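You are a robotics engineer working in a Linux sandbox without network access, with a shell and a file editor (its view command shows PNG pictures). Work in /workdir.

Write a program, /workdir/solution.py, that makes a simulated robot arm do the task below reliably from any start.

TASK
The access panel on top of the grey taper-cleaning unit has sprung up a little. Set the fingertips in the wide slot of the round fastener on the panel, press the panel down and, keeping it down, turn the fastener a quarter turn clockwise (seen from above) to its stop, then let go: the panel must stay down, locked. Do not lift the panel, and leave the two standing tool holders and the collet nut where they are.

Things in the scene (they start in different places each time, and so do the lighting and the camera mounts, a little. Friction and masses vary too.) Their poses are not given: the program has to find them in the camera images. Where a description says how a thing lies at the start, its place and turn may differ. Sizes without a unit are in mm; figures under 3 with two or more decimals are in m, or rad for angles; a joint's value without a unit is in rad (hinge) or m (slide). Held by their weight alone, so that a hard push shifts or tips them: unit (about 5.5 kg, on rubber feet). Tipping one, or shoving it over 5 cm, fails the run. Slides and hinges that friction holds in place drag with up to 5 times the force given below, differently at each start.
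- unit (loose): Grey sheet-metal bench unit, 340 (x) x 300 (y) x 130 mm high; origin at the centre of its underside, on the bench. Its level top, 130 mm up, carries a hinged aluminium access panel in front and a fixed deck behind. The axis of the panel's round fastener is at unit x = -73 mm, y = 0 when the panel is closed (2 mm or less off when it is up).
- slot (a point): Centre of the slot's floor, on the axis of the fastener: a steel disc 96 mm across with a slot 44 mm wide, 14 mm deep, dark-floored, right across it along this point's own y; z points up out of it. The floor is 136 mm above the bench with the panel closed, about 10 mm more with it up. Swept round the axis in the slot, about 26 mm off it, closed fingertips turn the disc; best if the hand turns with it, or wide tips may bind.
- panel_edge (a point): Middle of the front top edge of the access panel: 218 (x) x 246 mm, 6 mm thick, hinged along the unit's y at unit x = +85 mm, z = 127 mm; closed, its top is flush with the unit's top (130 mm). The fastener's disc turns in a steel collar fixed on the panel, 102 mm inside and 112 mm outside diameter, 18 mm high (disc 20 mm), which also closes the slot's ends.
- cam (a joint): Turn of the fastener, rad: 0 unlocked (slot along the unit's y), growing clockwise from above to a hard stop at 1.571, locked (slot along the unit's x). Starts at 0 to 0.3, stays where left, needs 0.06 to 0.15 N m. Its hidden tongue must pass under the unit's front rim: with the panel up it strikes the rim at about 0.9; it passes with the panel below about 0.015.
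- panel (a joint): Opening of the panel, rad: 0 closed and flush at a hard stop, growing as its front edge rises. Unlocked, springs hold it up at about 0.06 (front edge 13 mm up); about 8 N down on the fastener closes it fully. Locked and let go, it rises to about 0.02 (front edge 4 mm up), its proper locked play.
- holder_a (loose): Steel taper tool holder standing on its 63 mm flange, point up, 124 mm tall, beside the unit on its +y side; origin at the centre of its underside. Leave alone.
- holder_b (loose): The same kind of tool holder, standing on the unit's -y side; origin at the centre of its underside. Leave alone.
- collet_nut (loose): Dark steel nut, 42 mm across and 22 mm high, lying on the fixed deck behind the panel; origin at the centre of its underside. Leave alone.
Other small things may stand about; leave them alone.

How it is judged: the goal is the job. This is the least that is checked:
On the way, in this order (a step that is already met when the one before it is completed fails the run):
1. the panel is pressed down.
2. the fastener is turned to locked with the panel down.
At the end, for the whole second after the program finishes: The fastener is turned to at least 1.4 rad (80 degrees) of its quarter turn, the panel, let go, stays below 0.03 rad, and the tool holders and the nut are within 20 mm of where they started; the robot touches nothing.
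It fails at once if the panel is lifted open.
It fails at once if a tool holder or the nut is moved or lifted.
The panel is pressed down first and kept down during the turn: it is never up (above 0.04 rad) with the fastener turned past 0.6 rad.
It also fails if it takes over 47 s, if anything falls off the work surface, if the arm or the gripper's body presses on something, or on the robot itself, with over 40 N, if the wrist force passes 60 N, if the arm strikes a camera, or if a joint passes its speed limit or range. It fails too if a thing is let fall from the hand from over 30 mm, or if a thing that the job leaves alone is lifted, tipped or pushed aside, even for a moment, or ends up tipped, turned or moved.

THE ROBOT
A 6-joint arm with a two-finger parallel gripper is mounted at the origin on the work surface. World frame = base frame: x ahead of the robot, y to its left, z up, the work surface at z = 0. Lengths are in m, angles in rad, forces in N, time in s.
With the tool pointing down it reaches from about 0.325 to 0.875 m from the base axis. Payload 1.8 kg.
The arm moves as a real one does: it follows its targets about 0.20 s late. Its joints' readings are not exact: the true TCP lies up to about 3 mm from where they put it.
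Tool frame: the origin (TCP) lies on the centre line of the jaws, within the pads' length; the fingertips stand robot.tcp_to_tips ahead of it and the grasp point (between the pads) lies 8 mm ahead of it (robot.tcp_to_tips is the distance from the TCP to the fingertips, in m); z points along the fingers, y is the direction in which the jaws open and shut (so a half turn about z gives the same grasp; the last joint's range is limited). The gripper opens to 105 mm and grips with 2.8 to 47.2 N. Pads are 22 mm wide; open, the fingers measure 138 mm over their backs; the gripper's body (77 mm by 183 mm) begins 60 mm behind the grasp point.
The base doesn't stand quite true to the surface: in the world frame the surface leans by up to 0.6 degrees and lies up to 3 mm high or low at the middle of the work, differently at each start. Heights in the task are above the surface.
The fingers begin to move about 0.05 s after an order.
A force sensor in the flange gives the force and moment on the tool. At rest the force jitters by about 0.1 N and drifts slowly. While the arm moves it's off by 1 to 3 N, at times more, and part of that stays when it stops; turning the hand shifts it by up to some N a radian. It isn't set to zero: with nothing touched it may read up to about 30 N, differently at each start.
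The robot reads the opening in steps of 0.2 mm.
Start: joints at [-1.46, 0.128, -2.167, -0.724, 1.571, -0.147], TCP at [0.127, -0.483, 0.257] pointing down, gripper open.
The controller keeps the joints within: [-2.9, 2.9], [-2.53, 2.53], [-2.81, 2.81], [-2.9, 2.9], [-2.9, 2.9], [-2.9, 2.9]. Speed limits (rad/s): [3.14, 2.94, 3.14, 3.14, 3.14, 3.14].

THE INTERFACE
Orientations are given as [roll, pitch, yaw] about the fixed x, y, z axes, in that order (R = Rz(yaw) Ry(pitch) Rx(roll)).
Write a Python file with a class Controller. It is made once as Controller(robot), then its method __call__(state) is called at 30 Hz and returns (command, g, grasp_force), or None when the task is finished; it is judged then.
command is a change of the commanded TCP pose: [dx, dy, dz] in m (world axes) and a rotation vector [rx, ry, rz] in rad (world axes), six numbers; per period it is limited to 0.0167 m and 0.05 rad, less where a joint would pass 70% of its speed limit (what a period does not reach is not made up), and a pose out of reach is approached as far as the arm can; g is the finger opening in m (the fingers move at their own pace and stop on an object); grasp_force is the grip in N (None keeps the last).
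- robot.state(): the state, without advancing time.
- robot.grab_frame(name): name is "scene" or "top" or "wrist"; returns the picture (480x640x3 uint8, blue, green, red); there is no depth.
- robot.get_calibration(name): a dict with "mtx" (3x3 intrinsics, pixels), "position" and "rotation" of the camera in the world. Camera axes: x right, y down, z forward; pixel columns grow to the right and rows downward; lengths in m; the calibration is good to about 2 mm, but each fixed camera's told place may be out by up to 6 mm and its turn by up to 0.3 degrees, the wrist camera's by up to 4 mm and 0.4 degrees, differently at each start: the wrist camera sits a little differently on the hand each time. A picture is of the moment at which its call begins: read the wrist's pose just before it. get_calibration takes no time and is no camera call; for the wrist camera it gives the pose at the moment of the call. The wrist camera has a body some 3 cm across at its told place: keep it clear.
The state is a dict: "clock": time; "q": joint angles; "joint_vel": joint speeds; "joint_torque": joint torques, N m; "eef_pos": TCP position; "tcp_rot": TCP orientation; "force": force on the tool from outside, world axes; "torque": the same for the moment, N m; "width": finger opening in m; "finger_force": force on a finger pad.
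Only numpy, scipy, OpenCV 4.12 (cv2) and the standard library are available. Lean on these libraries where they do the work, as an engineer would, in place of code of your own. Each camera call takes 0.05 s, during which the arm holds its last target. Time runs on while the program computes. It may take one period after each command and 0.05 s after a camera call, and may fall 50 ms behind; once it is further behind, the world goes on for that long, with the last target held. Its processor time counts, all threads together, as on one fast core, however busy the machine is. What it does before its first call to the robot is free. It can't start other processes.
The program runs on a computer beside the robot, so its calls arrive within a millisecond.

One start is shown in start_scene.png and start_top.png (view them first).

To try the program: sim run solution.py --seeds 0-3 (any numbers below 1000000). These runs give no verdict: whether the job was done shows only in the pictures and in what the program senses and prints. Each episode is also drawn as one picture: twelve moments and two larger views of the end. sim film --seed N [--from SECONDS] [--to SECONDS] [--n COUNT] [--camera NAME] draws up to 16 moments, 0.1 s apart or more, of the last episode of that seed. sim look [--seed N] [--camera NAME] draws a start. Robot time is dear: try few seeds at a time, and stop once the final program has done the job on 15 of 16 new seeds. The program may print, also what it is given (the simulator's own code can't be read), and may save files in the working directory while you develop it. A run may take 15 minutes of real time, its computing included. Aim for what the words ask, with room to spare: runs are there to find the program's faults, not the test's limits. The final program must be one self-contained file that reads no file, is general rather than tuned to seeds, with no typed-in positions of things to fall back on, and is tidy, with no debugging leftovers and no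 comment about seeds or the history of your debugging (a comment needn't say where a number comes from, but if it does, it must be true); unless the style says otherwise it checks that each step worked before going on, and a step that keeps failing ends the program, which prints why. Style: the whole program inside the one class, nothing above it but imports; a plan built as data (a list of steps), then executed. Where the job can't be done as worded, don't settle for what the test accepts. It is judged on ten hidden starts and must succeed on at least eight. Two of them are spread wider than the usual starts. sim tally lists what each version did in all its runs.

View /workdir/start_scene.png

View /workdir/start_top.png

```bash
cd /workdir; ls -la; sim --help; sim run --help; sim look --help; sim film --help; python3 -V; nproc
```

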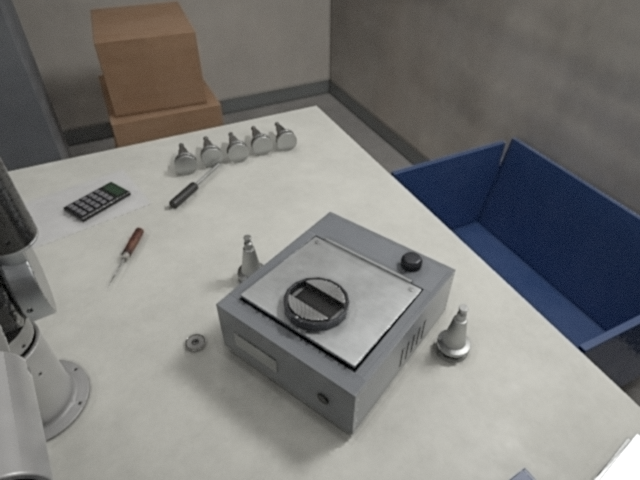

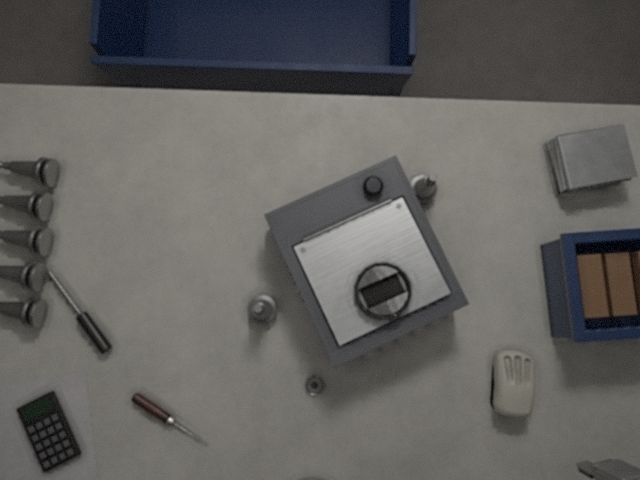

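```text
total 752
drwxr-xr-x  3 agent agent   4096 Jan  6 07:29 .
drwxr-xr-x 23 root  root    4096 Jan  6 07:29 ..
drwxr-xr-x  2 agent agent   4096 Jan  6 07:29 pics
-rw-r--r--  1 agent agent 367175 Jan  1  1970 start_scene.png
-rw-r--r--  1 agent agent 386328 Jan  1  1970 start_top.png
usage: sim [-h] {run,look,film,tally} ...

positional arguments:
  {run,look,film,tally}

options:
  -h, --help            show this help message and exit
usage: sim run [-h] [--seeds SEEDS] [--film] program

positional arguments:
  program

options:
  -h, --help     show this help message and exit
  --seeds SEEDS
  --film
usage: sim look [-h] [--seed SEED] [--camera CAMERA]

options:
  -h, --help       show this help message and exit
  --seed SEED
  --camera CAMERA
usage: sim film [-h] [--seed SEED] [--from START] [--to STOP] [--n N]
                [--camera CAMERA]

options:
  -h, --help       show this help message and exit
  --seed SEED
  --from START
  --to STOP
  --n N
  --camera CAMERA
Python 3.13.15
4
```

```bash
cd /workdir; for s in 1 2 3 4 5 6; do sim look --seed $s --camera top; done; sim look --seed 1 --camera wrist; sim look --seed 1; ls pics; python3 -c "import cv2,scipy;print(cv2.__version__,scipy.__version__)"
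```

```text
picture: /workdir/pics/look_1.png
picture: /workdir/pics/look_2.png
picture: /workdir/pics/look_3.png
picture: /workdir/pics/look_4.png
picture: /workdir/pics/look_5.png
picture: /workdir/pics/look_6.png
picture: /workdir/pics/look_7.png
picture: /workdir/pics/look_8.png
look_1.png
look_2.png
look_3.png
look_4.png
look_5.png
look_6.png
look_7.png
look_8.png
4.12.0 1.16.1
```

```bash
cd /workdir; python3 -c "
import cv2,numpy as np
im=[cv2.imread(f'pics/look_{i}.png') for i in range(1,9)]
print([i.shape for i in im])
im=[cv2.resize(i,(640,480)) for i in im]
cv2.imwrite('m.png',np.vstack([np.hstack(im[0:3]),np.hstack(im[3:6]),np.hstack(im[6:8]+[im[0]*0])]))"
```

View /workdir/m.png

```text
[(480, 640, 3), (480, 640, 3), (480, 640, 3), (480, 640, 3), (480, 640, 3), (480, 640, 3), (480, 640, 3), (480, 640, 3)]
```

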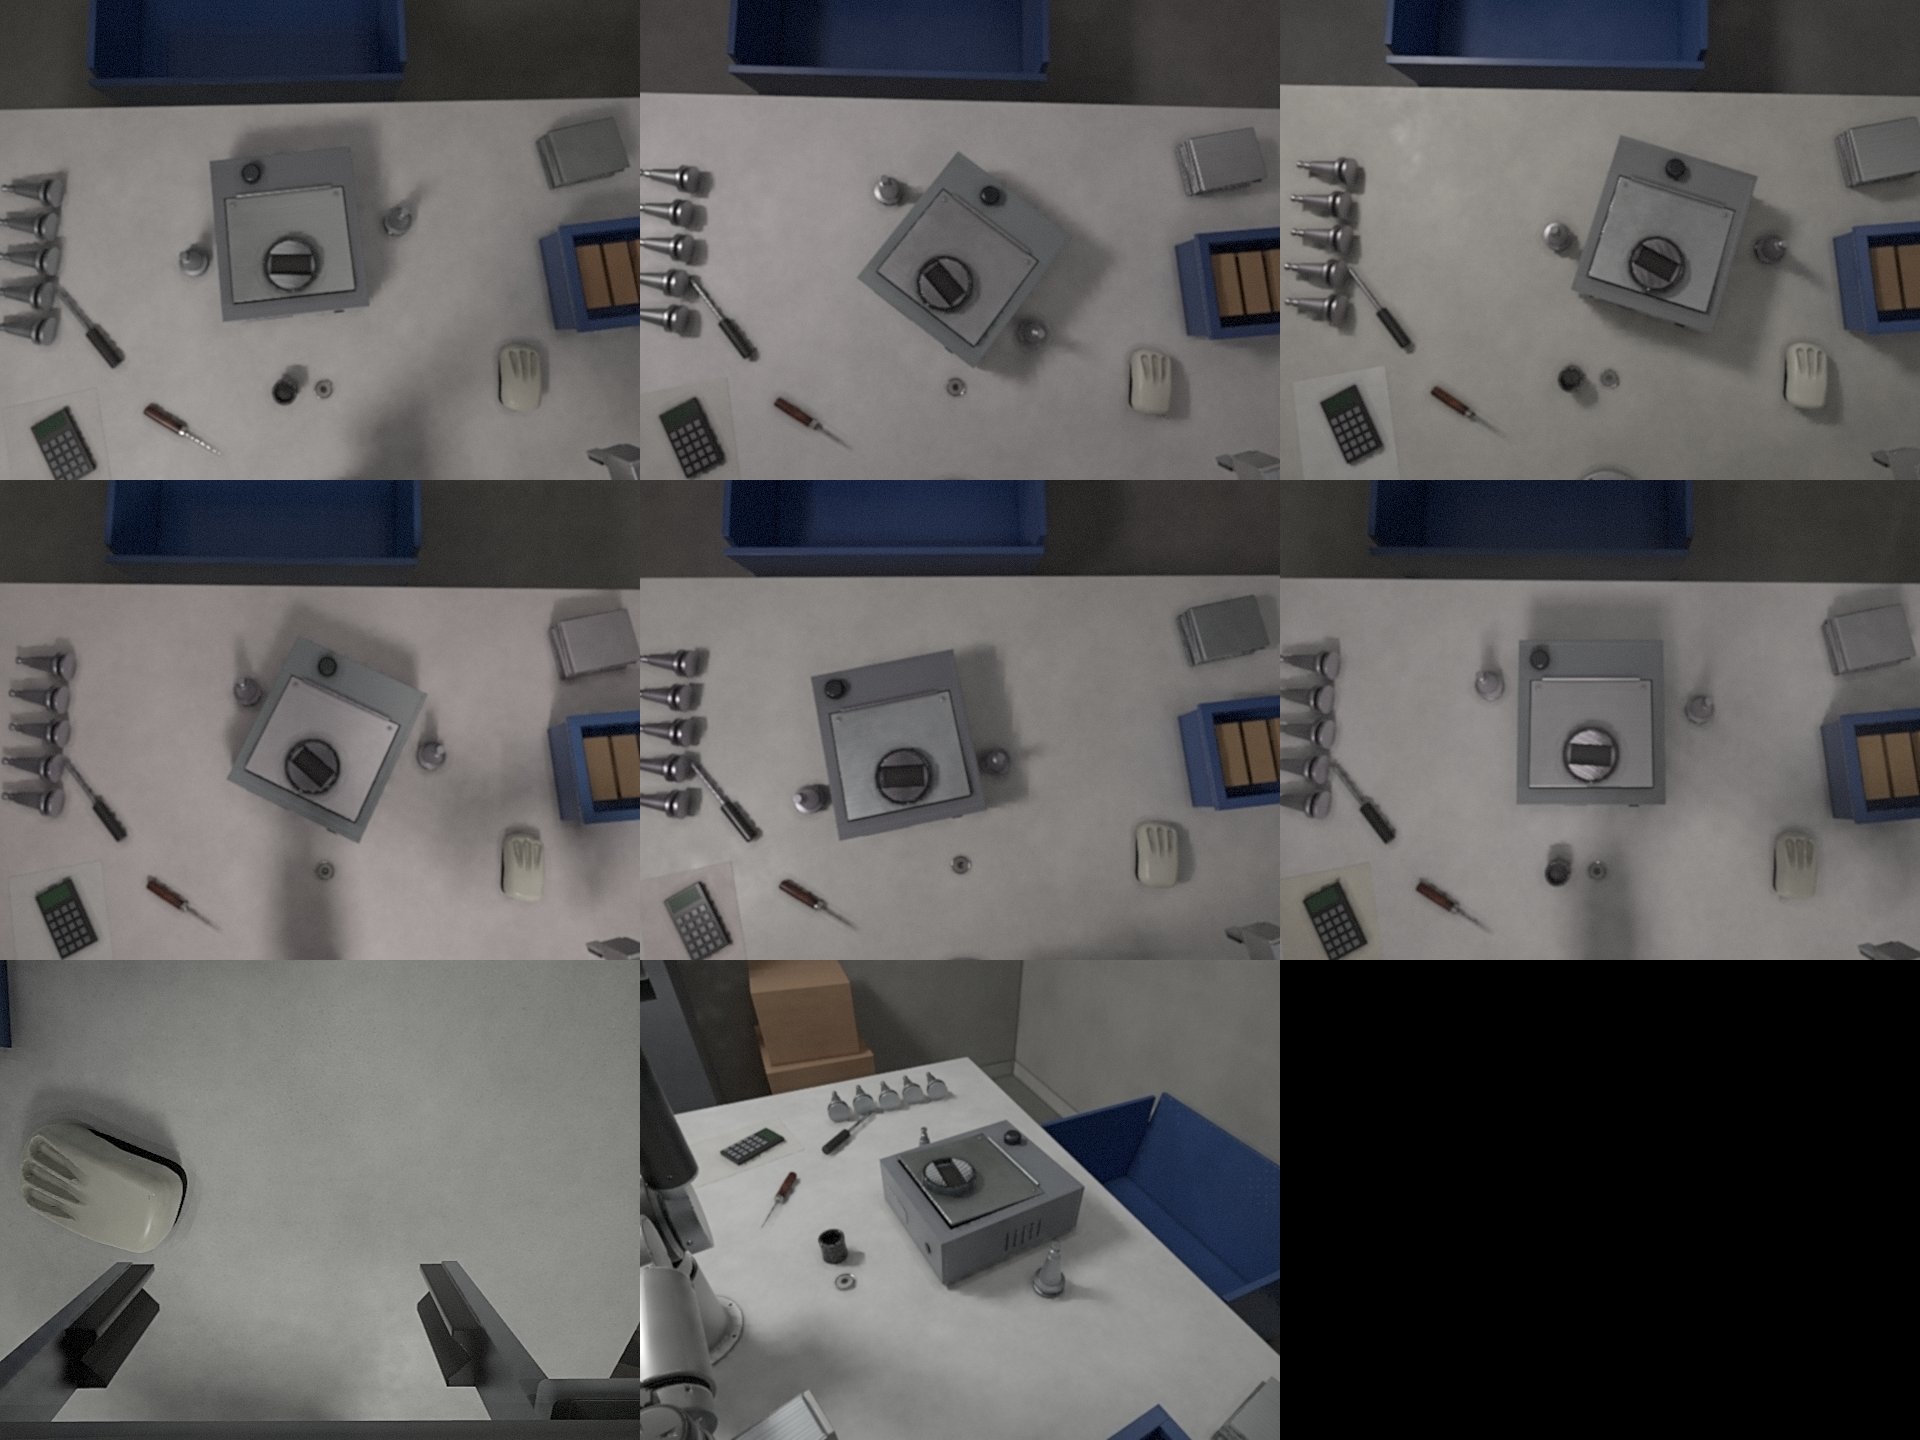

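```bash
cd /workdir; mkdir -p dev; cat > dev/p0.py <<'E'
import numpy as np, cv2, pickle, time
class Controller:
    def __init__(s, robot):
        s.r=robot
    def __call__(s, st):
        np.set_printoptions(precision=4,suppress=True)
        d={}
        for n in ['top','scene','wrist']:
            c=s.r.get_calibration(n); d[n]=(c,s.r.grab_frame(n)); print(n,c)
        print(st, s.r.tcp_to_tips, [a for a in dir(s.r) if a[0]!='_'])
        d['st']=st
        pickle.dump(d,open(f'/workdir/dev/start_{time.time_ns()}.pkl','wb'))
        return None
E
sim run dev/p0.py --seeds 1-2; ls dev
```

```text
seed 1: ran (1.45 s)
  peaks (forces smoothed over 0.04 s; joint_speed as a share of its limit): {'wrist_N': 0.01, 'joint_speed': 0.0}
  printed:
    top {'mtx': array([[555.7031,   0.    , 316.1207],
           [  0.    , 555.7031, 251.215 ],
           [  0.    ,   0.    ,   1.    ]]), 'position': array([0.4075, 0.0213, 1.2626]), 'rotation': array([-3.0029,  0.0018, -1.5911])}
    scene {'mtx': array([[484.3062,   0.    , 323.3258],
           [  0.    , 484.3062, 240.2718],
           [  0.    ,   0.    ,   1.    ]]), 'position': array([ 0.2449, -0.6683,  0.7808]), 'rotation': array([-2.2985,  0.0029, -0.4281])}
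    wrist {'mtx': array([[421.0122,   0.    , 324.9723],
           [  0.    , 421.0122, 242.3184],
           [  0.    ,   0.    ,   1.    ]]), 'position': array([ 0.1362, -0.5637,  0.3909]), 'rotation': array([ 2.842 ,  0.0009, -2.8835])}
    {'clock': 0.0, 'q': array([-1.4597,  0.1288, -2.1679, -0.7238,  1.5708, -0.1467]), 'joint_vel': array([-0.0004,  0.0005, -0.0017, -0.0002,  0.0021,  0.0017]), 'joint_torque': array([  0.1853, -25.5654,  12.7071,  -3.3277,   0.0463,   0.0411]), 'eef_pos': array([ 0.1274, -0.4829,  0.2566]), 'tcp_rot': array([-3.1413,  0.0021, -1.313 ]), 'force': array([ 0.9099, -6.341 , -2.8063]), 'torque': array([0.0265, 0.0017, 0.0234]), 'finger_force': 0.0, 'width': 0.10545} 0.019 ['PlanningError', 'get_calibration', 'grab_frame', 'state', 'tcp_to_tips']
seed 2: ran (1.45 s)
  peaks (forces smoothed over 0.04 s; joint_speed as a share of its limit): {'wrist_N': 0.01, 'joint_speed': 0.0}
  printed:
    top {'mtx': array([[555.7031,   0.    , 316.1207],
           [  0.    , 555.7031, 251.215 ],
           [  0.    ,   0.    ,   1.    ]]), 'position': array([0.406 , 0.0283, 1.2675]), 'rotation': array([-2.9974, -0.0201, -1.5588])}
    scene {'mtx': array([[484.3062,   0.    , 323.3258],
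           [  0.    , 484.3062, 240.2718],
           [  0.    ,   0.    ,   1.    ]]), 'position': array([ 0.2525, -0.6431,  0.7938]), 'rotation': array([-2.3361,  0.0256, -0.482 ])}
    wrist {'mtx': array([[421.0122,   0.    , 324.9723],
           [  0.    , 421.0122, 242.3184],
           [  0.    ,   0.    ,   1.    ]]), 'position': array([ 0.1362, -0.5637,  0.391 ]), 'rotation': array([ 2.842 ,  0.0009, -2.8835])}
    {'clock': 0.0, 'q': array([-1.4597,  0.1288, -2.1679, -0.7237,  1.5708, -0.1467]), 'joint_vel': array([-0.0005, -0.0009,  0.0007,  0.0001,  0.0008, -0.0013]), 'joint_torque': array([ -0.0457, -25.4021,  19.3007,  -3.3402,  -0.0079,  -0.0318]), 'eef_pos': array([ 0.1274, -0.4829,  0.2566]), 'tcp_rot': array([-3.1413,  0.0021, -1.313 ]), 'force': array([-0.2626, -2.2944, -9.3656]), 'torque': array([ 0.0406, -0.1422,  0.0354]), 'finger_force': 0.0, 'width': 0.10545} 0.019 ['PlanningError', 'get_calibration', 'grab_frame', 'state', 'tcp_to_tips']
2 run
p0.py
start_1799220794794150746.pkl
start_1799220794849999984.pkl
```

```bash
cd /workdir; cat > dev/p1.py <<'E'
import numpy as np, cv2, pickle, time
from scipy.spatial.transform import Rotation as Rot
class Controller:
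    def __init__(s, robot):
        s.r=robot; s.gen=s.run(); s.g=0.05; s.log=[]; s.shots=[]
    def shot(s,n):
        c=s.r.get_calibration(n); st=s.r.state(); im=s.r.grab_frame(n); s.shots.append((n,c,im,st)); return c,im
    def find(s):
        c,im=s.shot('top')
        R=Rot.from_euler('xyz',c['rotation']).as_matrix(); res=.002; x0,y0=.25,-.45
        H=c['mtx']@R.T@np.column_stack([[res,0,0],[0,res,0],np.array([x0,y0,.152])-c['position']])
        g=np.log(cv2.cvtColor(im,cv2.COLOR_BGR2GRAY).astype('f4')+8)
        w=cv2.warpPerspective(g,H,(350,450),flags=cv2.INTER_LINEAR|cv2.WARP_INVERSE_MAP,borderMode=cv2.BORDER_REPLICATE)
        y,x=np.mgrid[-31:32,-31:32]*res; r=np.hypot(x,y); best=(-1,)
        for a in np.arange(0,np.pi,np.pi/24):
            t=np.ones_like(r); t[(r>.048)&(r<.056)]=.3; t[(r<.05)&(abs(x*np.cos(a)+y*np.sin(a))<.022)]=0
            m=cv2.matchTemplate(w,t.astype('f4'),cv2.TM_CCOEFF_NORMED); _,v,_,l=cv2.minMaxLoc(m)
            if v>best[0]: best=(v,x0+(l[0]+31)*res,y0+(l[1]+31)*res,(a+np.pi/2)%np.pi-np.pi/2)
        print(best); return best
    def move(s,p,yaw,T,settle=.5):
        p0=s.p.copy(); y0=s.yaw; n=int(T*30)
        for i in range(1,n+1):
            u=i/n; u=u*u*(3-2*u); yield p0+(np.array(p)-p0)*u, y0+(yaw-y0)*u
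        for i in range(int(settle*30)): yield s.p,s.yaw
    def run(s):
        v,x,y,a=s.find()
        yield from s.move([x,y,.30],a,3.)
        s.shot('wrist')
        yield from s.move([x,y,.22],a,1.)
        s.shot('wrist');s.shot('scene')
        yield from s.move([x,y,.22],a-1.57,1.8)
        s.shot('wrist')
        yield from s.move([x,y,.22],a+1.57,3.2)
        s.shot('wrist')
        yield from s.move([x,y,.19],a,1.8)
        s.shot('wrist');s.shot('scene')
    def __call__(s, st):
        if not hasattr(s,'p'): s.p=st['eef_pos'].copy(); s.yaw=st['tcp_rot'][2]; s.R=Rot.from_euler('xyz',st['tcp_rot'])
        try: p,yaw=next(s.gen)
        except StopIteration:
            pickle.dump((s.shots,s.log),open(f'/workdir/dev/p1_{time.time_ns()}.pkl','wb')); return None
        R=Rot.from_euler('xyz',[np.pi,0,yaw]); cmd=np.r_[p-s.p,(R*s.R.inv()).as_rotvec()]
        s.p,s.yaw,s.R=p,yaw,R; s.log.append((st,p,yaw))
        return cmd,s.g,40
E
sim run dev/p1.py --seeds 5; cat > dev/v1.py <<'E'
import pickle,glob,cv2,numpy as np
np.set_printoptions(precision=4,suppress=True,linewidth=160)
sh,log=pickle.load(open(sorted(glob.glob('dev/p1_*'))[-1],'rb'))
im=[s[2] for s in sh]+[sh[0][2]*0]
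cv2.imwrite('m.png',np.vstack([np.hstack(im[i:i+3]) for i in (0,3,6)]))
for st,p,y in log[::10]: print(round(st['clock'],2),(st['eef_pos']-p)*1000,round(st['tcp_rot'][2]-y,3),st['force'],st['torque'],st['width'])
E
python3 dev/v1.py
```

View /workdir/m.png

```text
seed 5: ran (15.0 s)
  peaks (forces smoothed over 0.04 s; joint_speed as a share of its limit): {'wrist_N': 0.87, 'joint_speed': 0.47}
  printed:
    (0.7854374647140503, 0.47, 0.11600000000000005, np.float64(0.0))
seed 5 drawn, picture: /workdir/pics/film_3_5.png
1 run
0.0 [-0.1259 -0.2202 -0.016 ] -0.0 [ 1.4    -7.609  -1.5191] [-0.5285 -0.0509 -0.2451] 0.10545
0.38 [-13.064  -20.8915  -1.2292] -0.048 [ 1.0081 -7.9189 -1.3307] [-0.5611 -0.039  -0.2435] 0.05957
0.72 [-23.6737 -42.2742  -1.6193] -0.092 [ 0.7374 -8.8139 -1.8795] [-0.5724 -0.0196 -0.2341] 0.04995
1.05 [-31.6832 -60.1671  -0.3571] -0.127 [-0.7473 -8.7873 -1.4026] [-0.5903  0.0344 -0.1694] 0.04995
1.38 [-36.1345 -69.567   -0.5112] -0.145 [ 0.0705 -9.3561 -1.5813] [-0.5949  0.052  -0.0968] 0.04995
1.72 [-36.7506 -72.0838  -0.2563] -0.15 [-0.3884 -9.5632 -0.6631] [-0.651   0.0414 -0.0005] 0.04995
2.05 [-37.9601 -65.3025  -1.9604] -0.139 [ -0.0133 -10.201   -0.9018] [-0.6806  0.0434  0.0861] 0.04995
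2.38 [-34.3243 -53.7625  -3.2255] -0.112 [ -1.325  -11.4761  -1.1308] [-0.7184  0.0367  0.1932] 0.04995
2.72 [-24.5425 -35.4361  -1.8193] -0.071 [ -1.3655 -11.3264  -1.3086] [-0.7529  0.0605  0.2895] 0.04995
3.05 [-6.9066 -9.9162  1.4689] -0.018 [ -1.2496 -11.7993  -1.9023] [-0.7665  0.0386  0.3201] 0.04995
3.38 [-0.2114 -0.9476  1.4705] -0.001 [ -1.3424 -12.2351  -1.484 ] [-0.7874  0.0586  0.3443] 0.04995
3.77 [ 0.0599 -0.5188  9.1102] -0.0 [ -1.574  -12.4581  -1.427 ] [-0.8107  0.0656  0.3486] 0.04995
4.1 [ 1.493  -0.4439 27.7827] -0.0 [ -1.4042 -11.7944  -0.8731] [-0.756   0.0369  0.313 ] 0.04995
4.43 [ 1.5232 -0.4497 22.4347] -0.0 [ -0.4966 -11.6249  -1.0112] [-0.742   0.0108  0.3026] 0.04995
4.77 [ 0.5101 -0.5402  2.5059] -0.0 [ -1.5282 -12.0825  -1.6818] [-0.7703  0.0259  0.3006] 0.04995
5.1 [ 0.298  -0.5535  1.7501] 0.001 [ -0.8864 -11.3635  -1.5585] [-0.7576  0.0306  0.3135] 0.04995
5.53 [ 0.0311 -0.5836  0.6811] 0.128 [ -0.6962 -12.0299  -1.7144] [-0.7812  0.0117  0.2888] 0.04995
5.87 [ 0.0388 -0.5754  0.7065] 0.252 [ -1.0488 -10.8591  -0.7591] [-0.6758  0.0579  0.1809] 0.04995
6.2 [ 0.0226 -0.5748  0.6941] 0.296 [-0.9929 -9.6677 -1.389 ] [-0.6167  0.0242 -0.0067] 0.04995
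6.53 [ 0.0288 -0.5755  0.6943] 0.258 [ 1.0041 -8.0998 -1.8917] [-0.5315 -0.0407 -0.1871] 0.04995
6.87 [ 0.0436 -0.7142  0.7032] 0.137 [ 1.7644 -7.2176 -2.0021] [-0.4935 -0.0733 -0.276 ] 0.04995
7.2 [ 0.0473 -0.7212  0.713 ] 0.012 [ 2.2913 -7.5084 -1.0305] [-0.5226 -0.0996 -0.3192] 0.04995
7.58 [-0.6321 -0.3126  0.1465] -0.003 [ 2.5147 -7.7807 -1.3627] [-0.4899 -0.1043 -0.3067] 0.04995
7.92 [-0.9507 -0.2301 -0.1707] -0.1 [ 2.8075 -7.6992 -1.6261] [-0.504  -0.083  -0.3066] 0.04995
8.25 [-0.9472 -0.2307 -0.1661] -0.202 [ 1.9068 -7.1149 -1.1562] [-0.5087 -0.0713 -0.2719] 0.04995
8.58 [-0.9571 -0.231  -0.1746] -0.277 [ 1.3032 -7.7793 -1.228 ] [-0.5391 -0.017  -0.1557] 0.04995
8.92 [-0.9582 -0.222  -0.1608] -0.322 [-0.3597 -9.3629 -1.3122] [-0.6454  0.0285  0.0093] 0.04995
9.25 [-0.9753 -0.2324 -0.1787] -0.338 [ -1.1092 -11.239   -0.8853] [-0.7099  0.0366  0.23  ] 0.04995
9.58 [-0.956  -0.23   -0.1671] -0.324 [ -1.4769 -13.0559  -0.9951] [-0.8019  0.0092  0.4484] 0.04995
9.92 [-0.9617 -0.2227 -0.1681] -0.281 [  0.444  -14.2033  -1.3219] [-0.8972 -0.1136  0.5789] 0.04995
10.25 [-0.9497 -0.2338 -0.1628] -0.208 [  1.5053 -15.8396  -1.6074] [-0.917  -0.1499  0.6287] 0.04995
10.58 [-0.9657 -0.2174 -0.1701] -0.106 [  2.897  -15.9937  -1.3661] [-0.9155 -0.2326  0.6282] 0.04995
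10.92 [-0.9801  0.1526 -0.1494] -0.009 [  2.9491 -15.4791  -0.9157] [-0.9156 -0.2108  0.6047] 0.04995
11.25 [-1.0311  0.5065 -0.1461] 0.004 [  3.0432 -15.6697  -1.1962] [-0.9021 -0.2471  0.5967] 0.04995
11.63 [-1.022   0.5816  3.0657] 0.133 [  3.4309 -14.8441  -1.181 ] [-0.8926 -0.2213  0.618 ] 0.04995
11.97 [2.0861 0.8585 9.4712] 0.256 [  1.5437 -15.5293  -0.7124] [-0.9172 -0.143   0.6067] 0.04995
12.3 [ 3.8596  1.0359 11.7247] 0.301 [ -0.2612 -14.1664  -1.3892] [-0.9198 -0.0583  0.6036] 0.04995
12.63 [ 3.9743  1.0268 10.8078] 0.262 [ -0.5341 -14.0208  -1.2898] [-0.8624  0.027   0.5226] 0.04995
12.97 [4.0071 1.0414 8.2518] 0.141 [ -1.2699 -12.7641  -1.5106] [-0.7978  0.035   0.3574] 0.04995
13.3 [3.1318 0.957  4.8706] 0.015 [ -1.0942 -11.8546  -1.4285] [-0.7784  0.034   0.2968] 0.04995
```

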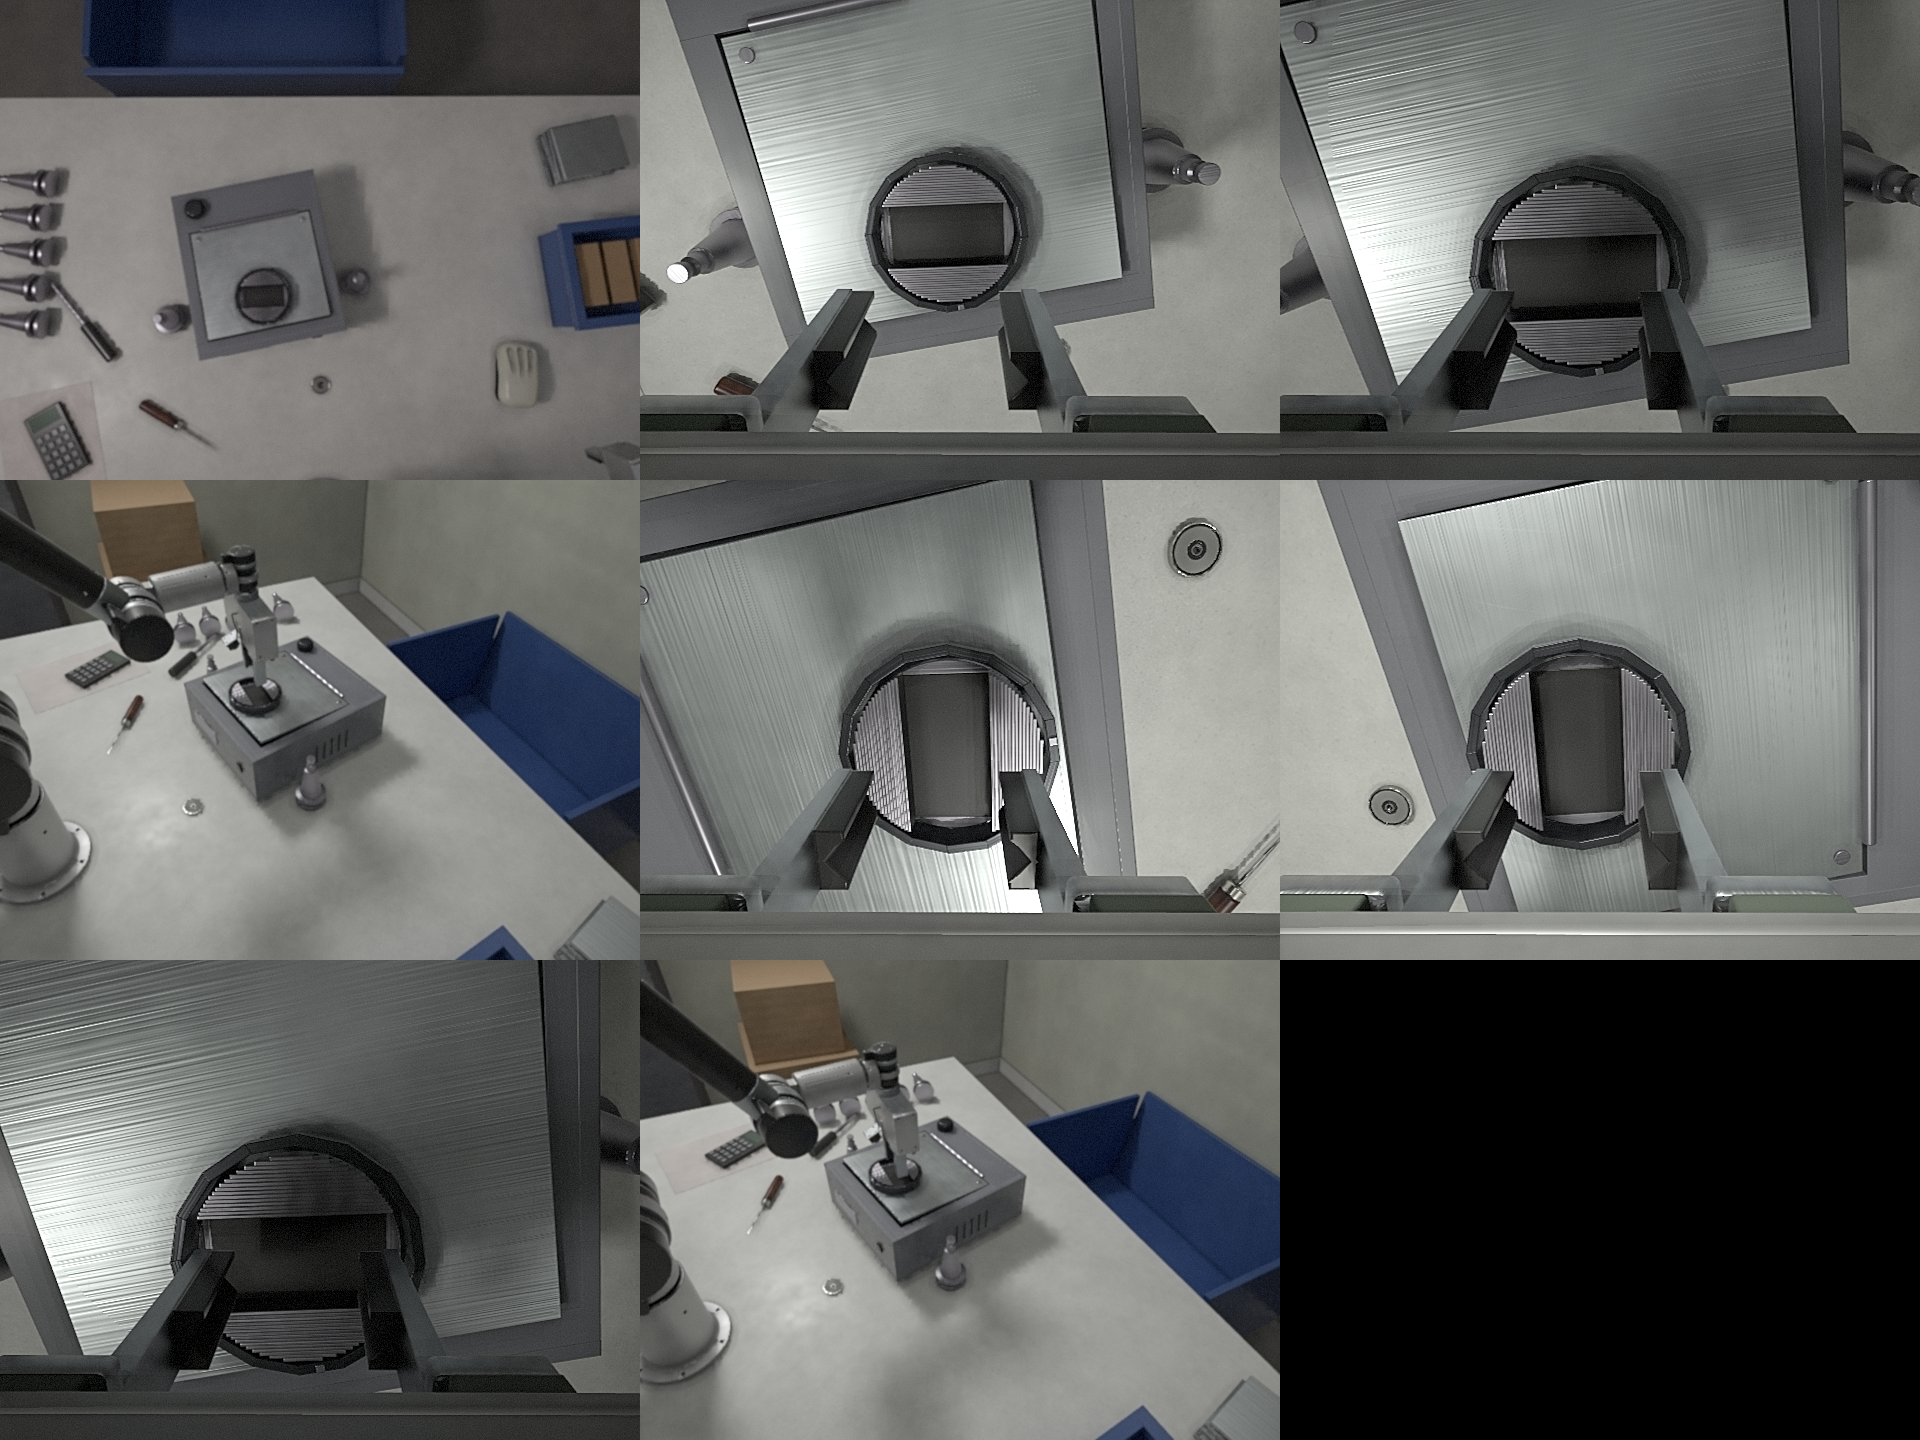

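```bash
cd /workdir; cat > solution.py <<'E'
import cv2
import numpy as np
from scipy.ndimage import map_coordinates
from scipy.optimize import least_squares
from scipy.spatial.transform import Rotation


class Controller:
    """Presses the access panel down and locks its quarter-turn fastener.

    The two fingertips stand in the slot on either side of the fastener's axis, so
    that turning the hand gives a pure couple and does not shove the unit.

    Every step of the plan is a generator that sets the target pose and yields once
    per control period. Angles about the vertical are counter-clockwise, but for
    the fastener's turn ("cam"), which is clockwise.
    """

    class StepFailed(Exception):
        """A step's check did not hold; the message says why."""

    DT = 1 / 30
    MAX_TRIES = 3
    TIME_LIMIT = 45.0

    # The unit, in its own frame (m, rad).
    UNIT_TOP = 0.130
    OUTLINES = ((-0.170, 0.170, 0.150), (-0.133, 0.085, 0.123))  # x from, x to, half y
    AXIS_X = -0.073
    HINGE = (0.085, 0.0, 0.127)
    PANEL_UP, PANEL_LOCKED = 0.06, 0.02
    FLOOR_Z, COLLAR_Z = 0.136, 0.148
    DISC_R, COLLAR_R = 0.048, 0.056
    SLOT_HALF_WIDTH, SLOT_DEPTH = 0.022, 0.014
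    CAM_STOP = np.pi / 2

    # The hand.
    OPEN, SPREAD, GRIP = 0.105, 0.052, 40.0
    VIEW_Z, HOVER_Z = 0.270, 0.172  # heights of the TCP for looking, of the tips over the slot
    PRESS_FORCE = 17.0
    FORCE_LIMIT = 40.0
    STOP_TORQUE = 1.3

    def __init__(self, robot):
        self.robot = robot
        self.state = None
        self.pos = self.yaw = None  # target of the TCP, which always points down
        self.width = self.OPEN
        self.sent_pos = self.sent_rot = None
        self.zero = np.zeros(6)

        self.unit_yaw = None
        self.axis = None  # x, y of the fastener's axis with the panel closed
        self.cam = None
        self.start_yaw = None
        self.closed_z = None

        # name, action, step to resume from if it fails
        self.plan = [
            ("find the unit", self.find_unit, "find the unit"),
            ("measure the fastener", self.measure_fastener, "measure the fastener"),
            ("line up with the slot", self.line_up, "line up with the slot"),
            ("press the panel down", self.press, "measure the fastener"),
            ("turn to the stop", self.turn, "line up with the slot"),
            ("let go", self.let_go, "line up with the slot"),
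            ("check the lock", self.check_lock, "line up with the slot"),
        ]
        self.runner = self.execute()

    # ---------------------------------------------------------------- execution

    def __call__(self, state):
        self.state = state
        if self.pos is None:
            self.pos, self.yaw = np.array(state["eef_pos"]), state["tcp_rot"][2]
            self.sent_pos = self.pos.copy()
            self.sent_rot = Rotation.from_euler("xyz", state["tcp_rot"])
        try:
            next(self.runner)
        except StopIteration:
            return None
        rot = Rotation.from_euler("xyz", [np.pi, 0, self.yaw])
        command = np.r_[self.pos - self.sent_pos, (rot * self.sent_rot.inv()).as_rotvec()]
        self.sent_pos, self.sent_rot = self.pos.copy(), rot
        return command, self.width, self.GRIP

    def execute(self):
        names = [step[0] for step in self.plan]
        failures = dict.fromkeys(names, 0)
        index = 0
        while index < len(self.plan):
            name, action, resume = self.plan[index]
            try:
                yield from action()
                index += 1
            except self.StepFailed as why:
                failures[name] += 1
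                print(f"'{name}' failed: {why}")
                yield from self.rise()
                if failures[name] >= self.MAX_TRIES or self.state["clock"] > self.TIME_LIMIT:
                    print(f"Giving up at '{name}'.")
                    return
                index = names.index(resume)
        print(f"Panel locked, fastener at {self.cam:.2f} rad.")

    def require(self, condition, why):
        if not condition:
            raise self.StepFailed(why)

    # -------------------------------------------------------------------- steps

    def find_unit(self):
        """Place the fastener and the unit's heading roughly, with the top camera."""
        yield
        shot = self.shoot("top")
        res = 0.002
        middle = np.array([0.6, 0.0, self.collar_pose(self.PANEL_UP, 0.0)[0][2]])
        patch = self.rectify(shot, middle, np.eye(3), 0.46, res)
        offset, slot_angle, score = self.match_fastener(patch, res)
        self.require(score > 0.45, f"no fastener in the top view (match {score:.2f})")
        self.axis = middle[:2] + offset
        self.unit_yaw = self.fit_unit_yaw(shot)
        self.cam = self.cam_from(slot_angle - self.unit_yaw)
        print('top', self.axis, self.unit_yaw, self.cam, score)
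        self.require(-0.25 < self.cam < self.CAM_STOP + 0.25, "the slot does not fit the unit's heading")

    def measure_fastener(self):
        """Look from two sides, half a turn apart: the camera's mounting error cancels."""
        self.width = self.OPEN
        views = []
        for side in (-1, 1):
            yield from self.move([*self.axis, self.VIEW_Z], self.bearing() + side * np.pi / 2)
            yield from self.wait(0.4)
            views.append(self.view_fastener(self.PANEL_UP))
        (axis_a, cam_a), (axis_b, cam_b) = views
        self.require(np.linalg.norm(axis_a - axis_b) < 0.02 and abs(cam_a - cam_b) < 0.1,
                     "the two wrist views disagree")
        self.axis, self.cam = (axis_a + axis_b) / 2, (cam_a + cam_b) / 2

    def line_up(self):
        """Hover with the jaws along the slot, the way round that leaves the wrist room to turn."""
        self.width = self.SPREAD
        mid_turn = self.unit_yaw - self.CAM_STOP / 2 - 0.15
        self.start_yaw = self.unit_yaw + np.pi * np.round((self.bearing() - mid_turn) / np.pi)
        goal = np.r_[self.axis, self.HOVER_Z + self.robot.tcp_to_tips]
        yield from self.move(goal, self.start_yaw - self.cam)
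        yield from self.wait(0.4)
        for _ in range(15):
            self.pos[:2] += 0.08 * (goal - self.state["eef_pos"])[:2]
            yield
        yield from self.tare()
        miss = np.linalg.norm((goal - self.state["eef_pos"])[:2])
        self.require(miss < 0.003, f"the hand is {miss * 1e3:.0f} mm off the axis")
        self.require(abs(self.state["width"] - self.SPREAD) < 0.003, "the fingers are not at their spread")

    def press(self):
        """Sink into the slot and on until the panel's hard stop bears the pressing force."""
        held = 0
        while held < 8:
            clear = self.tip_z() > self.FLOOR_Z + 0.020 and self.load()[2] < 3
            if clear:
                self.pos[2] -= 0.015 * self.DT
            else:
                self.keep_pressing()
            held = held + 1 if abs(self.load()[2] - self.PRESS_FORCE) < 2.5 else 0
            self.require(self.tip_z() > self.FLOOR_Z - 0.012, "the fingertips found no floor")
            self.require(np.linalg.norm(self.load()[:3]) < self.FORCE_LIMIT, "too much force")
            yield
        self.closed_z = self.tip_z()
        print('closed', self.closed_z)
        self.require(self.closed_z < self.FLOOR_Z + 0.008, "the fingertips stopped above the closed floor")

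    def turn(self):
        """Turn the hand clockwise, pressing all the while, until the stop is felt."""
        speed = 0.0
        while True:
            turned = self.start_yaw - self.hand_yaw()
            wanted = 0.6 if self.start_yaw - self.yaw < self.CAM_STOP - 0.05 else 0.15
            speed += np.clip(wanted - speed, -0.05, 0.03)
            self.yaw -= speed * self.DT
            self.keep_pressing()
            if self.load()[5] > 2.0 or turned > 2.0 or np.linalg.norm(self.load()[:3]) > self.FORCE_LIMIT:
                break
            yield
        print('turned', turned)
        self.yaw = self.hand_yaw()
        yield from self.wait(0.6)

    def let_go(self):
        for _ in range(90):
            self.pos[2] += 0.006 * self.DT
            yield
        yield from self.rise()

    def check_lock(self):
        self.width = self.OPEN
        yield from self.wait(0.7)
        _, self.cam = self.view_fastener(self.PANEL_LOCKED)
        self.require(self.cam > self.CAM_STOP - 0.08, f"the fastener is only at {self.cam:.2f} rad")

    # --------------------------------------------------------- motion and force

    def move(self, pos, yaw, speed=0.25, turn_speed=0.9):
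        """Ease to a pose along an arc round the base; the speeds are averages."""
        def polar(p, heading):
            return np.array([np.hypot(p[0], p[1]), np.arctan2(p[1], p[0]), p[2], heading])

        start = polar(self.pos, self.yaw)
        change = polar(pos, yaw) - start
        length = np.linalg.norm(change[:3] * [1, start[0] + max(change[0], 0), 1])
        duration = max(length / speed, max(abs(change[3]), abs(change[3] - change[1])) / turn_speed, 0.7)
        for u in np.linspace(0, 1, int(duration / self.DT) + 2)[1:]:
            radius, bearing, z, self.yaw = start + change * u * u * (3 - 2 * u)
            self.pos = np.array([radius * np.cos(bearing), radius * np.sin(bearing), z])
            yield

    def rise(self):
        yield from self.move([*self.pos[:2], self.VIEW_Z], self.yaw, speed=0.1)

    def wait(self, seconds):
        for _ in range(round(seconds / self.DT)):
            yield

    def tare(self):
        readings = []
        for _ in range(8):
            readings.append(np.r_[self.state["force"], self.state["torque"]])
            yield
        self.zero = np.mean(readings, axis=0)

    def keep_pressing(self):
        self.pos[2] += np.clip(0.0004 * (self.load()[2] - self.PRESS_FORCE), -0.007, 0.007) * self.DT

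    def load(self):
        """Force and moment on the tool since the last tare."""
        return np.r_[self.state["force"], self.state["torque"]] - self.zero

    def tip_z(self):
        return self.state["eef_pos"][2] - self.robot.tcp_to_tips

    def hand_yaw(self):
        """The hand's measured yaw, on the same branch as its target."""
        return self.yaw + (self.state["tcp_rot"][2] - self.yaw + np.pi) % (2 * np.pi) - np.pi

    def bearing(self):
        """The hand's yaw over the fastener when the last joint is in mid-range."""
        return np.arctan2(self.axis[1], self.axis[0])

    # ------------------------------------------------------------------- vision

    def shoot(self, camera):
        calibration = self.robot.get_calibration(camera)
        grey = cv2.cvtColor(self.robot.grab_frame(camera), cv2.COLOR_BGR2GRAY)
        return calibration, np.log(grey.astype(np.float32) + 10)

    @staticmethod
    def rectify(shot, origin, axes, half_size, res):
        """Resample a picture on a plane: columns along the plane's x, rows along its y."""
        calibration, image = shot
        n = round(half_size / res)
        corner = origin - n * res * (axes[:, 0] + axes[:, 1])
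        to_camera = Rotation.from_euler("xyz", calibration["rotation"]).as_matrix().T
        plane = np.column_stack([res * axes[:, 0], res * axes[:, 1], corner - calibration["position"]])
        return cv2.warpPerspective(image, calibration["mtx"] @ to_camera @ plane, (2 * n + 1, 2 * n + 1),
                                   flags=cv2.INTER_LINEAR | cv2.WARP_INVERSE_MAP,
                                   borderMode=cv2.BORDER_REPLICATE)

    @staticmethod
    def sample(patch, res, points):
        """Values of a rectified patch at points given as complex x + iy from its middle."""
        n = len(patch) // 2
        return map_coordinates(patch, [points.imag / res + n, points.real / res + n], order=1, mode="nearest")

    def collar_pose(self, opening, unit_yaw):
        """Centre of the collar's top, from the foot of the closed axis, and the panel's axes."""
        heading, tilt = Rotation.from_euler("z", unit_yaw), Rotation.from_euler("y", opening)
        centre = tilt.apply(np.subtract([self.AXIS_X, 0, self.COLLAR_Z], self.HINGE)) + self.HINGE
        return heading.apply(centre - [self.AXIS_X, 0, 0]), (heading * tilt).as_matrix()

    def cam_from(self, slot_angle):
        """The fastener's turn, from the direction across its slot in the unit's frame."""
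        return (np.pi / 4 - slot_angle) % np.pi - np.pi / 4

    def match_fastener(self, patch, res):
        """Best match of a dark ring round a dark slot: place, direction across the slot, score."""
        n = round((self.COLLAR_R + 0.006) / res)
        y, x = np.mgrid[-n:n + 1, -n:n + 1] * res
        radius = np.hypot(x, y)
        ring = np.where((radius > self.DISC_R) & (radius < self.COLLAR_R), 0.3, 1.0).astype(np.float32)
        matches = []
        for angle in np.linspace(0, np.pi, 24, endpoint=False):
            slot = (radius <= self.DISC_R) & (abs(x * np.cos(angle) + y * np.sin(angle)) < self.SLOT_HALF_WIDTH)
            _, score, _, corner = cv2.minMaxLoc(cv2.matchTemplate(patch, ring * ~slot, cv2.TM_CCOEFF_NORMED))
            matches.append(((np.array(corner) + n - len(patch) // 2) * res, angle, score))
        return max(matches, key=lambda match: match[2])

    def fit_unit_yaw(self, shot):
        """Swing the outlines of the unit and the panel round the fastener until they lie on edges."""
        res = 0.002
        patch = self.rectify(shot, np.r_[self.axis, self.UNIT_TOP], np.eye(3), 0.3, res)
        along = np.linspace(0.05, 0.95, 30)
        headings = np.radians(np.arange(-180, 180, 0.5))
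        swing = np.exp(1j * headings)[:, None, None]
        score = 0
        for x0, x1, y in self.OUTLINES:
            corners = np.array([x0 - 1j * y, x1 - 1j * y, x1 + 1j * y, x0 + 1j * y]) - self.AXIS_X
            for a, b in zip(corners, np.roll(corners, -1)):
                across = 1j * (b - a) / abs(b - a) * np.arange(-3, 4)[:, None] * res
                profile = self.sample(patch, res, swing * (a + (b - a) * along + across)).mean(axis=2)
                score = score + np.sqrt(abs(np.diff(profile, axis=1)).max(axis=1))
        return headings[np.argmax(score)]

    def view_fastener(self, opening):
        """The closed axis and the fastener's turn, from one wrist picture."""
        shot = self.shoot("wrist")
        shift, axes = self.collar_pose(opening, self.unit_yaw)
        origin = np.r_[self.axis, 0] + shift
        offset, slot_angle, score = self.match_fastener(self.rectify(shot, origin, axes, 0.09, 0.001), 0.001)
        self.require(score > 0.4, f"no fastener in the wrist view (match {score:.2f})")
        res = 0.0005
        patch = cv2.GaussianBlur(self.rectify(shot, origin, axes, 0.1, res), (0, 0), 1.2)
        centre = self.fit_collar(patch, res, complex(*offset))
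        slot_angle = self.fit_slot(patch, res, centre, slot_angle)
        print('view', self.axis + axes[:2, :2] @ [centre.real, centre.imag], self.cam_from(slot_angle), score, offset, centre)
        return self.axis + axes[:2, :2] @ [centre.real, centre.imag], self.cam_from(slot_angle)

    def fit_collar(self, patch, res, guess):
        """Centre of the circle through the dark collar's outer edge."""
        rays = np.exp(1j * np.linspace(0, 2 * np.pi, 96, endpoint=False))
        radii = self.COLLAR_R + np.arange(-0.005, 0.007, res / 2)
        slope = np.gradient(self.sample(patch, res, guess + rays[:, None] * radii), axis=1)
        edge = guess + rays * radii[slope.argmax(axis=1)]
        fit = least_squares(lambda c: abs(edge - complex(c[0], c[1])) - c[2],
                            [guess.real, guess.imag, self.COLLAR_R], loss="cauchy", f_scale=0.0007, x_scale=0.001)
        print('collar', np.mean(abs(fit.fun) < 0.0015), fit.x[2])
        self.require(np.mean(abs(fit.fun) < 0.0015) > 0.5, "the collar's edge is not clear")
        return complex(fit.x[0], fit.x[1])

    def fit_slot(self, patch, res, centre, guess):
        """The direction across the slot: that in which its walls make the sharpest profile."""
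        angles = guess + np.radians(np.arange(-12, 12.1, 0.5))
        grid = np.arange(-0.03, 0.03, res)[:, None] + 1j * np.linspace(-0.032, 0.032, 33)
        profiles = self.sample(patch, res, centre + np.exp(1j * angles)[:, None, None] * grid).mean(axis=2)
        return angles[np.argmax((np.diff(profiles, axis=1) ** 2).sum(axis=1))]
E
cat > dev/tail.py <<'E'

import pickle, time
_Base=Controller
class _R:
    def __init__(s,r): s.r=r; s.shots=[]; s.tcp_to_tips=r.tcp_to_tips
    def state(s): return s.r.state()
    def get_calibration(s,n): return s.r.get_calibration(n)
    def grab_frame(s,n):
        c=s.r.get_calibration(n); im=s.r.grab_frame(n); s.shots.append((n,c,im)); return im
class Controller(_Base):
    def __init__(s,r):
        super().__init__(_R(r)); s.log=[]; s.cur=''
        def wrap(n,a):
            def f():
                s.cur=n; return a()
            return f
        s.plan=[(p[0],wrap(p[0],p[1]))+tuple(p[2:]) for p in s.plan]
    def __call__(s,st):
        o=super().__call__(st)
        s.log.append((s.cur,st,s.pos.copy(),s.yaw,s.load(),s.start_yaw,s.hand_yaw()))
        if o is None: pickle.dump((s.robot.shots,s.log,dict(axis=s.axis,yaw=s.unit_yaw)),open(f'/workdir/dev/r_{time.time_ns()}.pkl','wb'))
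        return o
E
cat > dev/off.py <<'E'
import sys,pickle,glob,numpy as np,time
sys.path.insert(0,'.')
from solution import Controller
sh,log=pickle.load(open(sorted(glob.glob('dev/p1_*'))[-1],'rb'))
class R:
    def get_calibration(s,n): return s.s[1]
    def grab_frame(s,n): return s.s[2]
r=R(); c=Controller(r); r.s=sh[0]; t=time.time(); list(c.find_unit()); print(time.time()-t)
for s in sh:
    if s[0]=='wrist': r.s=s; t=time.time(); c.view_fastener(.06); print(time.time()-t)
for f in glob.glob('dev/start_*'):
    d=pickle.load(open(f,'rb')); r.s=('top',*d['top']); list(c.find_unit())
import cv2
for f in [f'pics/look_{i}.png' for i in range(1,7)]+['start_top.png']:
    r.s=('top',d['top'][0],cv2.imread(f)); list(c.find_unit())
E
python3 dev/off.py
```

```text
top [0.47  0.114] 0.19198621771937624 0.1919862177193763 0.7878074645996094
0.25388097763061523
collar 0.53125 0.05552407070220313
view [0.46914861 0.11588393] 0.1483529864195181 0.7056024074554443 [-0.001  0.002] (-0.0004771357579396708+0.0020117655797530012j)
0.06351041793823242
collar 0.5520833333333334 0.05541390604270833
view [0.46953883 0.11616183] 0.1483529864195181 0.5299749374389648 [-0.001  0.001] (-4.0273622980514634e-05+0.0022101076379015664j)
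0.06288957595825195
collar 0.65625 0.05348089818634107
view [0.46522647 0.11061303] 0.1483529864195181 0.47885870933532715 [-0.005  0.   ] (-0.005341706152386424-0.002413908154085348j)
0.07220244407653809
collar 0.8125 0.05523537271816671
view [0.46665113 0.12054816] 0.1483529864195181 0.658069372177124 [-0.002  0.007] (-0.0020415715648086827+0.007066846771697473j)
0.06375813484191895
collar 0.71875 0.055337677373671575
view [0.46979216 0.11636528] 0.1483529864195181 0.5574122071266174 [0.    0.002] (0.0002477364277106016+0.002361476878707554j)
0.06379556655883789
top [0.502 0.03 ] -0.6370451769779303 0.1483529864195181 0.8161614537239075
top [0.538 0.072] 0.08726646259971647 0.08726646259971649 0.8250464200973511
top [0.538 0.072] 0.08726646259971647 0.08726646259971649 0.8250464200973511
top [0.498 0.046] -0.6719517620178169 0.24434609527920648 0.8259826898574829
top [ 0.534 -0.1  ] -0.32288591161895097 0.2007128639793483 0.7924547791481018
top [0.492 0.03 ] -0.4625122517784973 0.32288591161895086 0.8274962902069092
top [0.474 0.128] 0.1832595714594046 0.18325957145940464 0.7684370279312134
top [0.516 0.034] -0.017453292519943295 -0.01745329251994332 0.771220862865448
top [ 0.482 -0.11 ] 0.41015237421866746 0.01745329251994332 0.7512310743331909
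```

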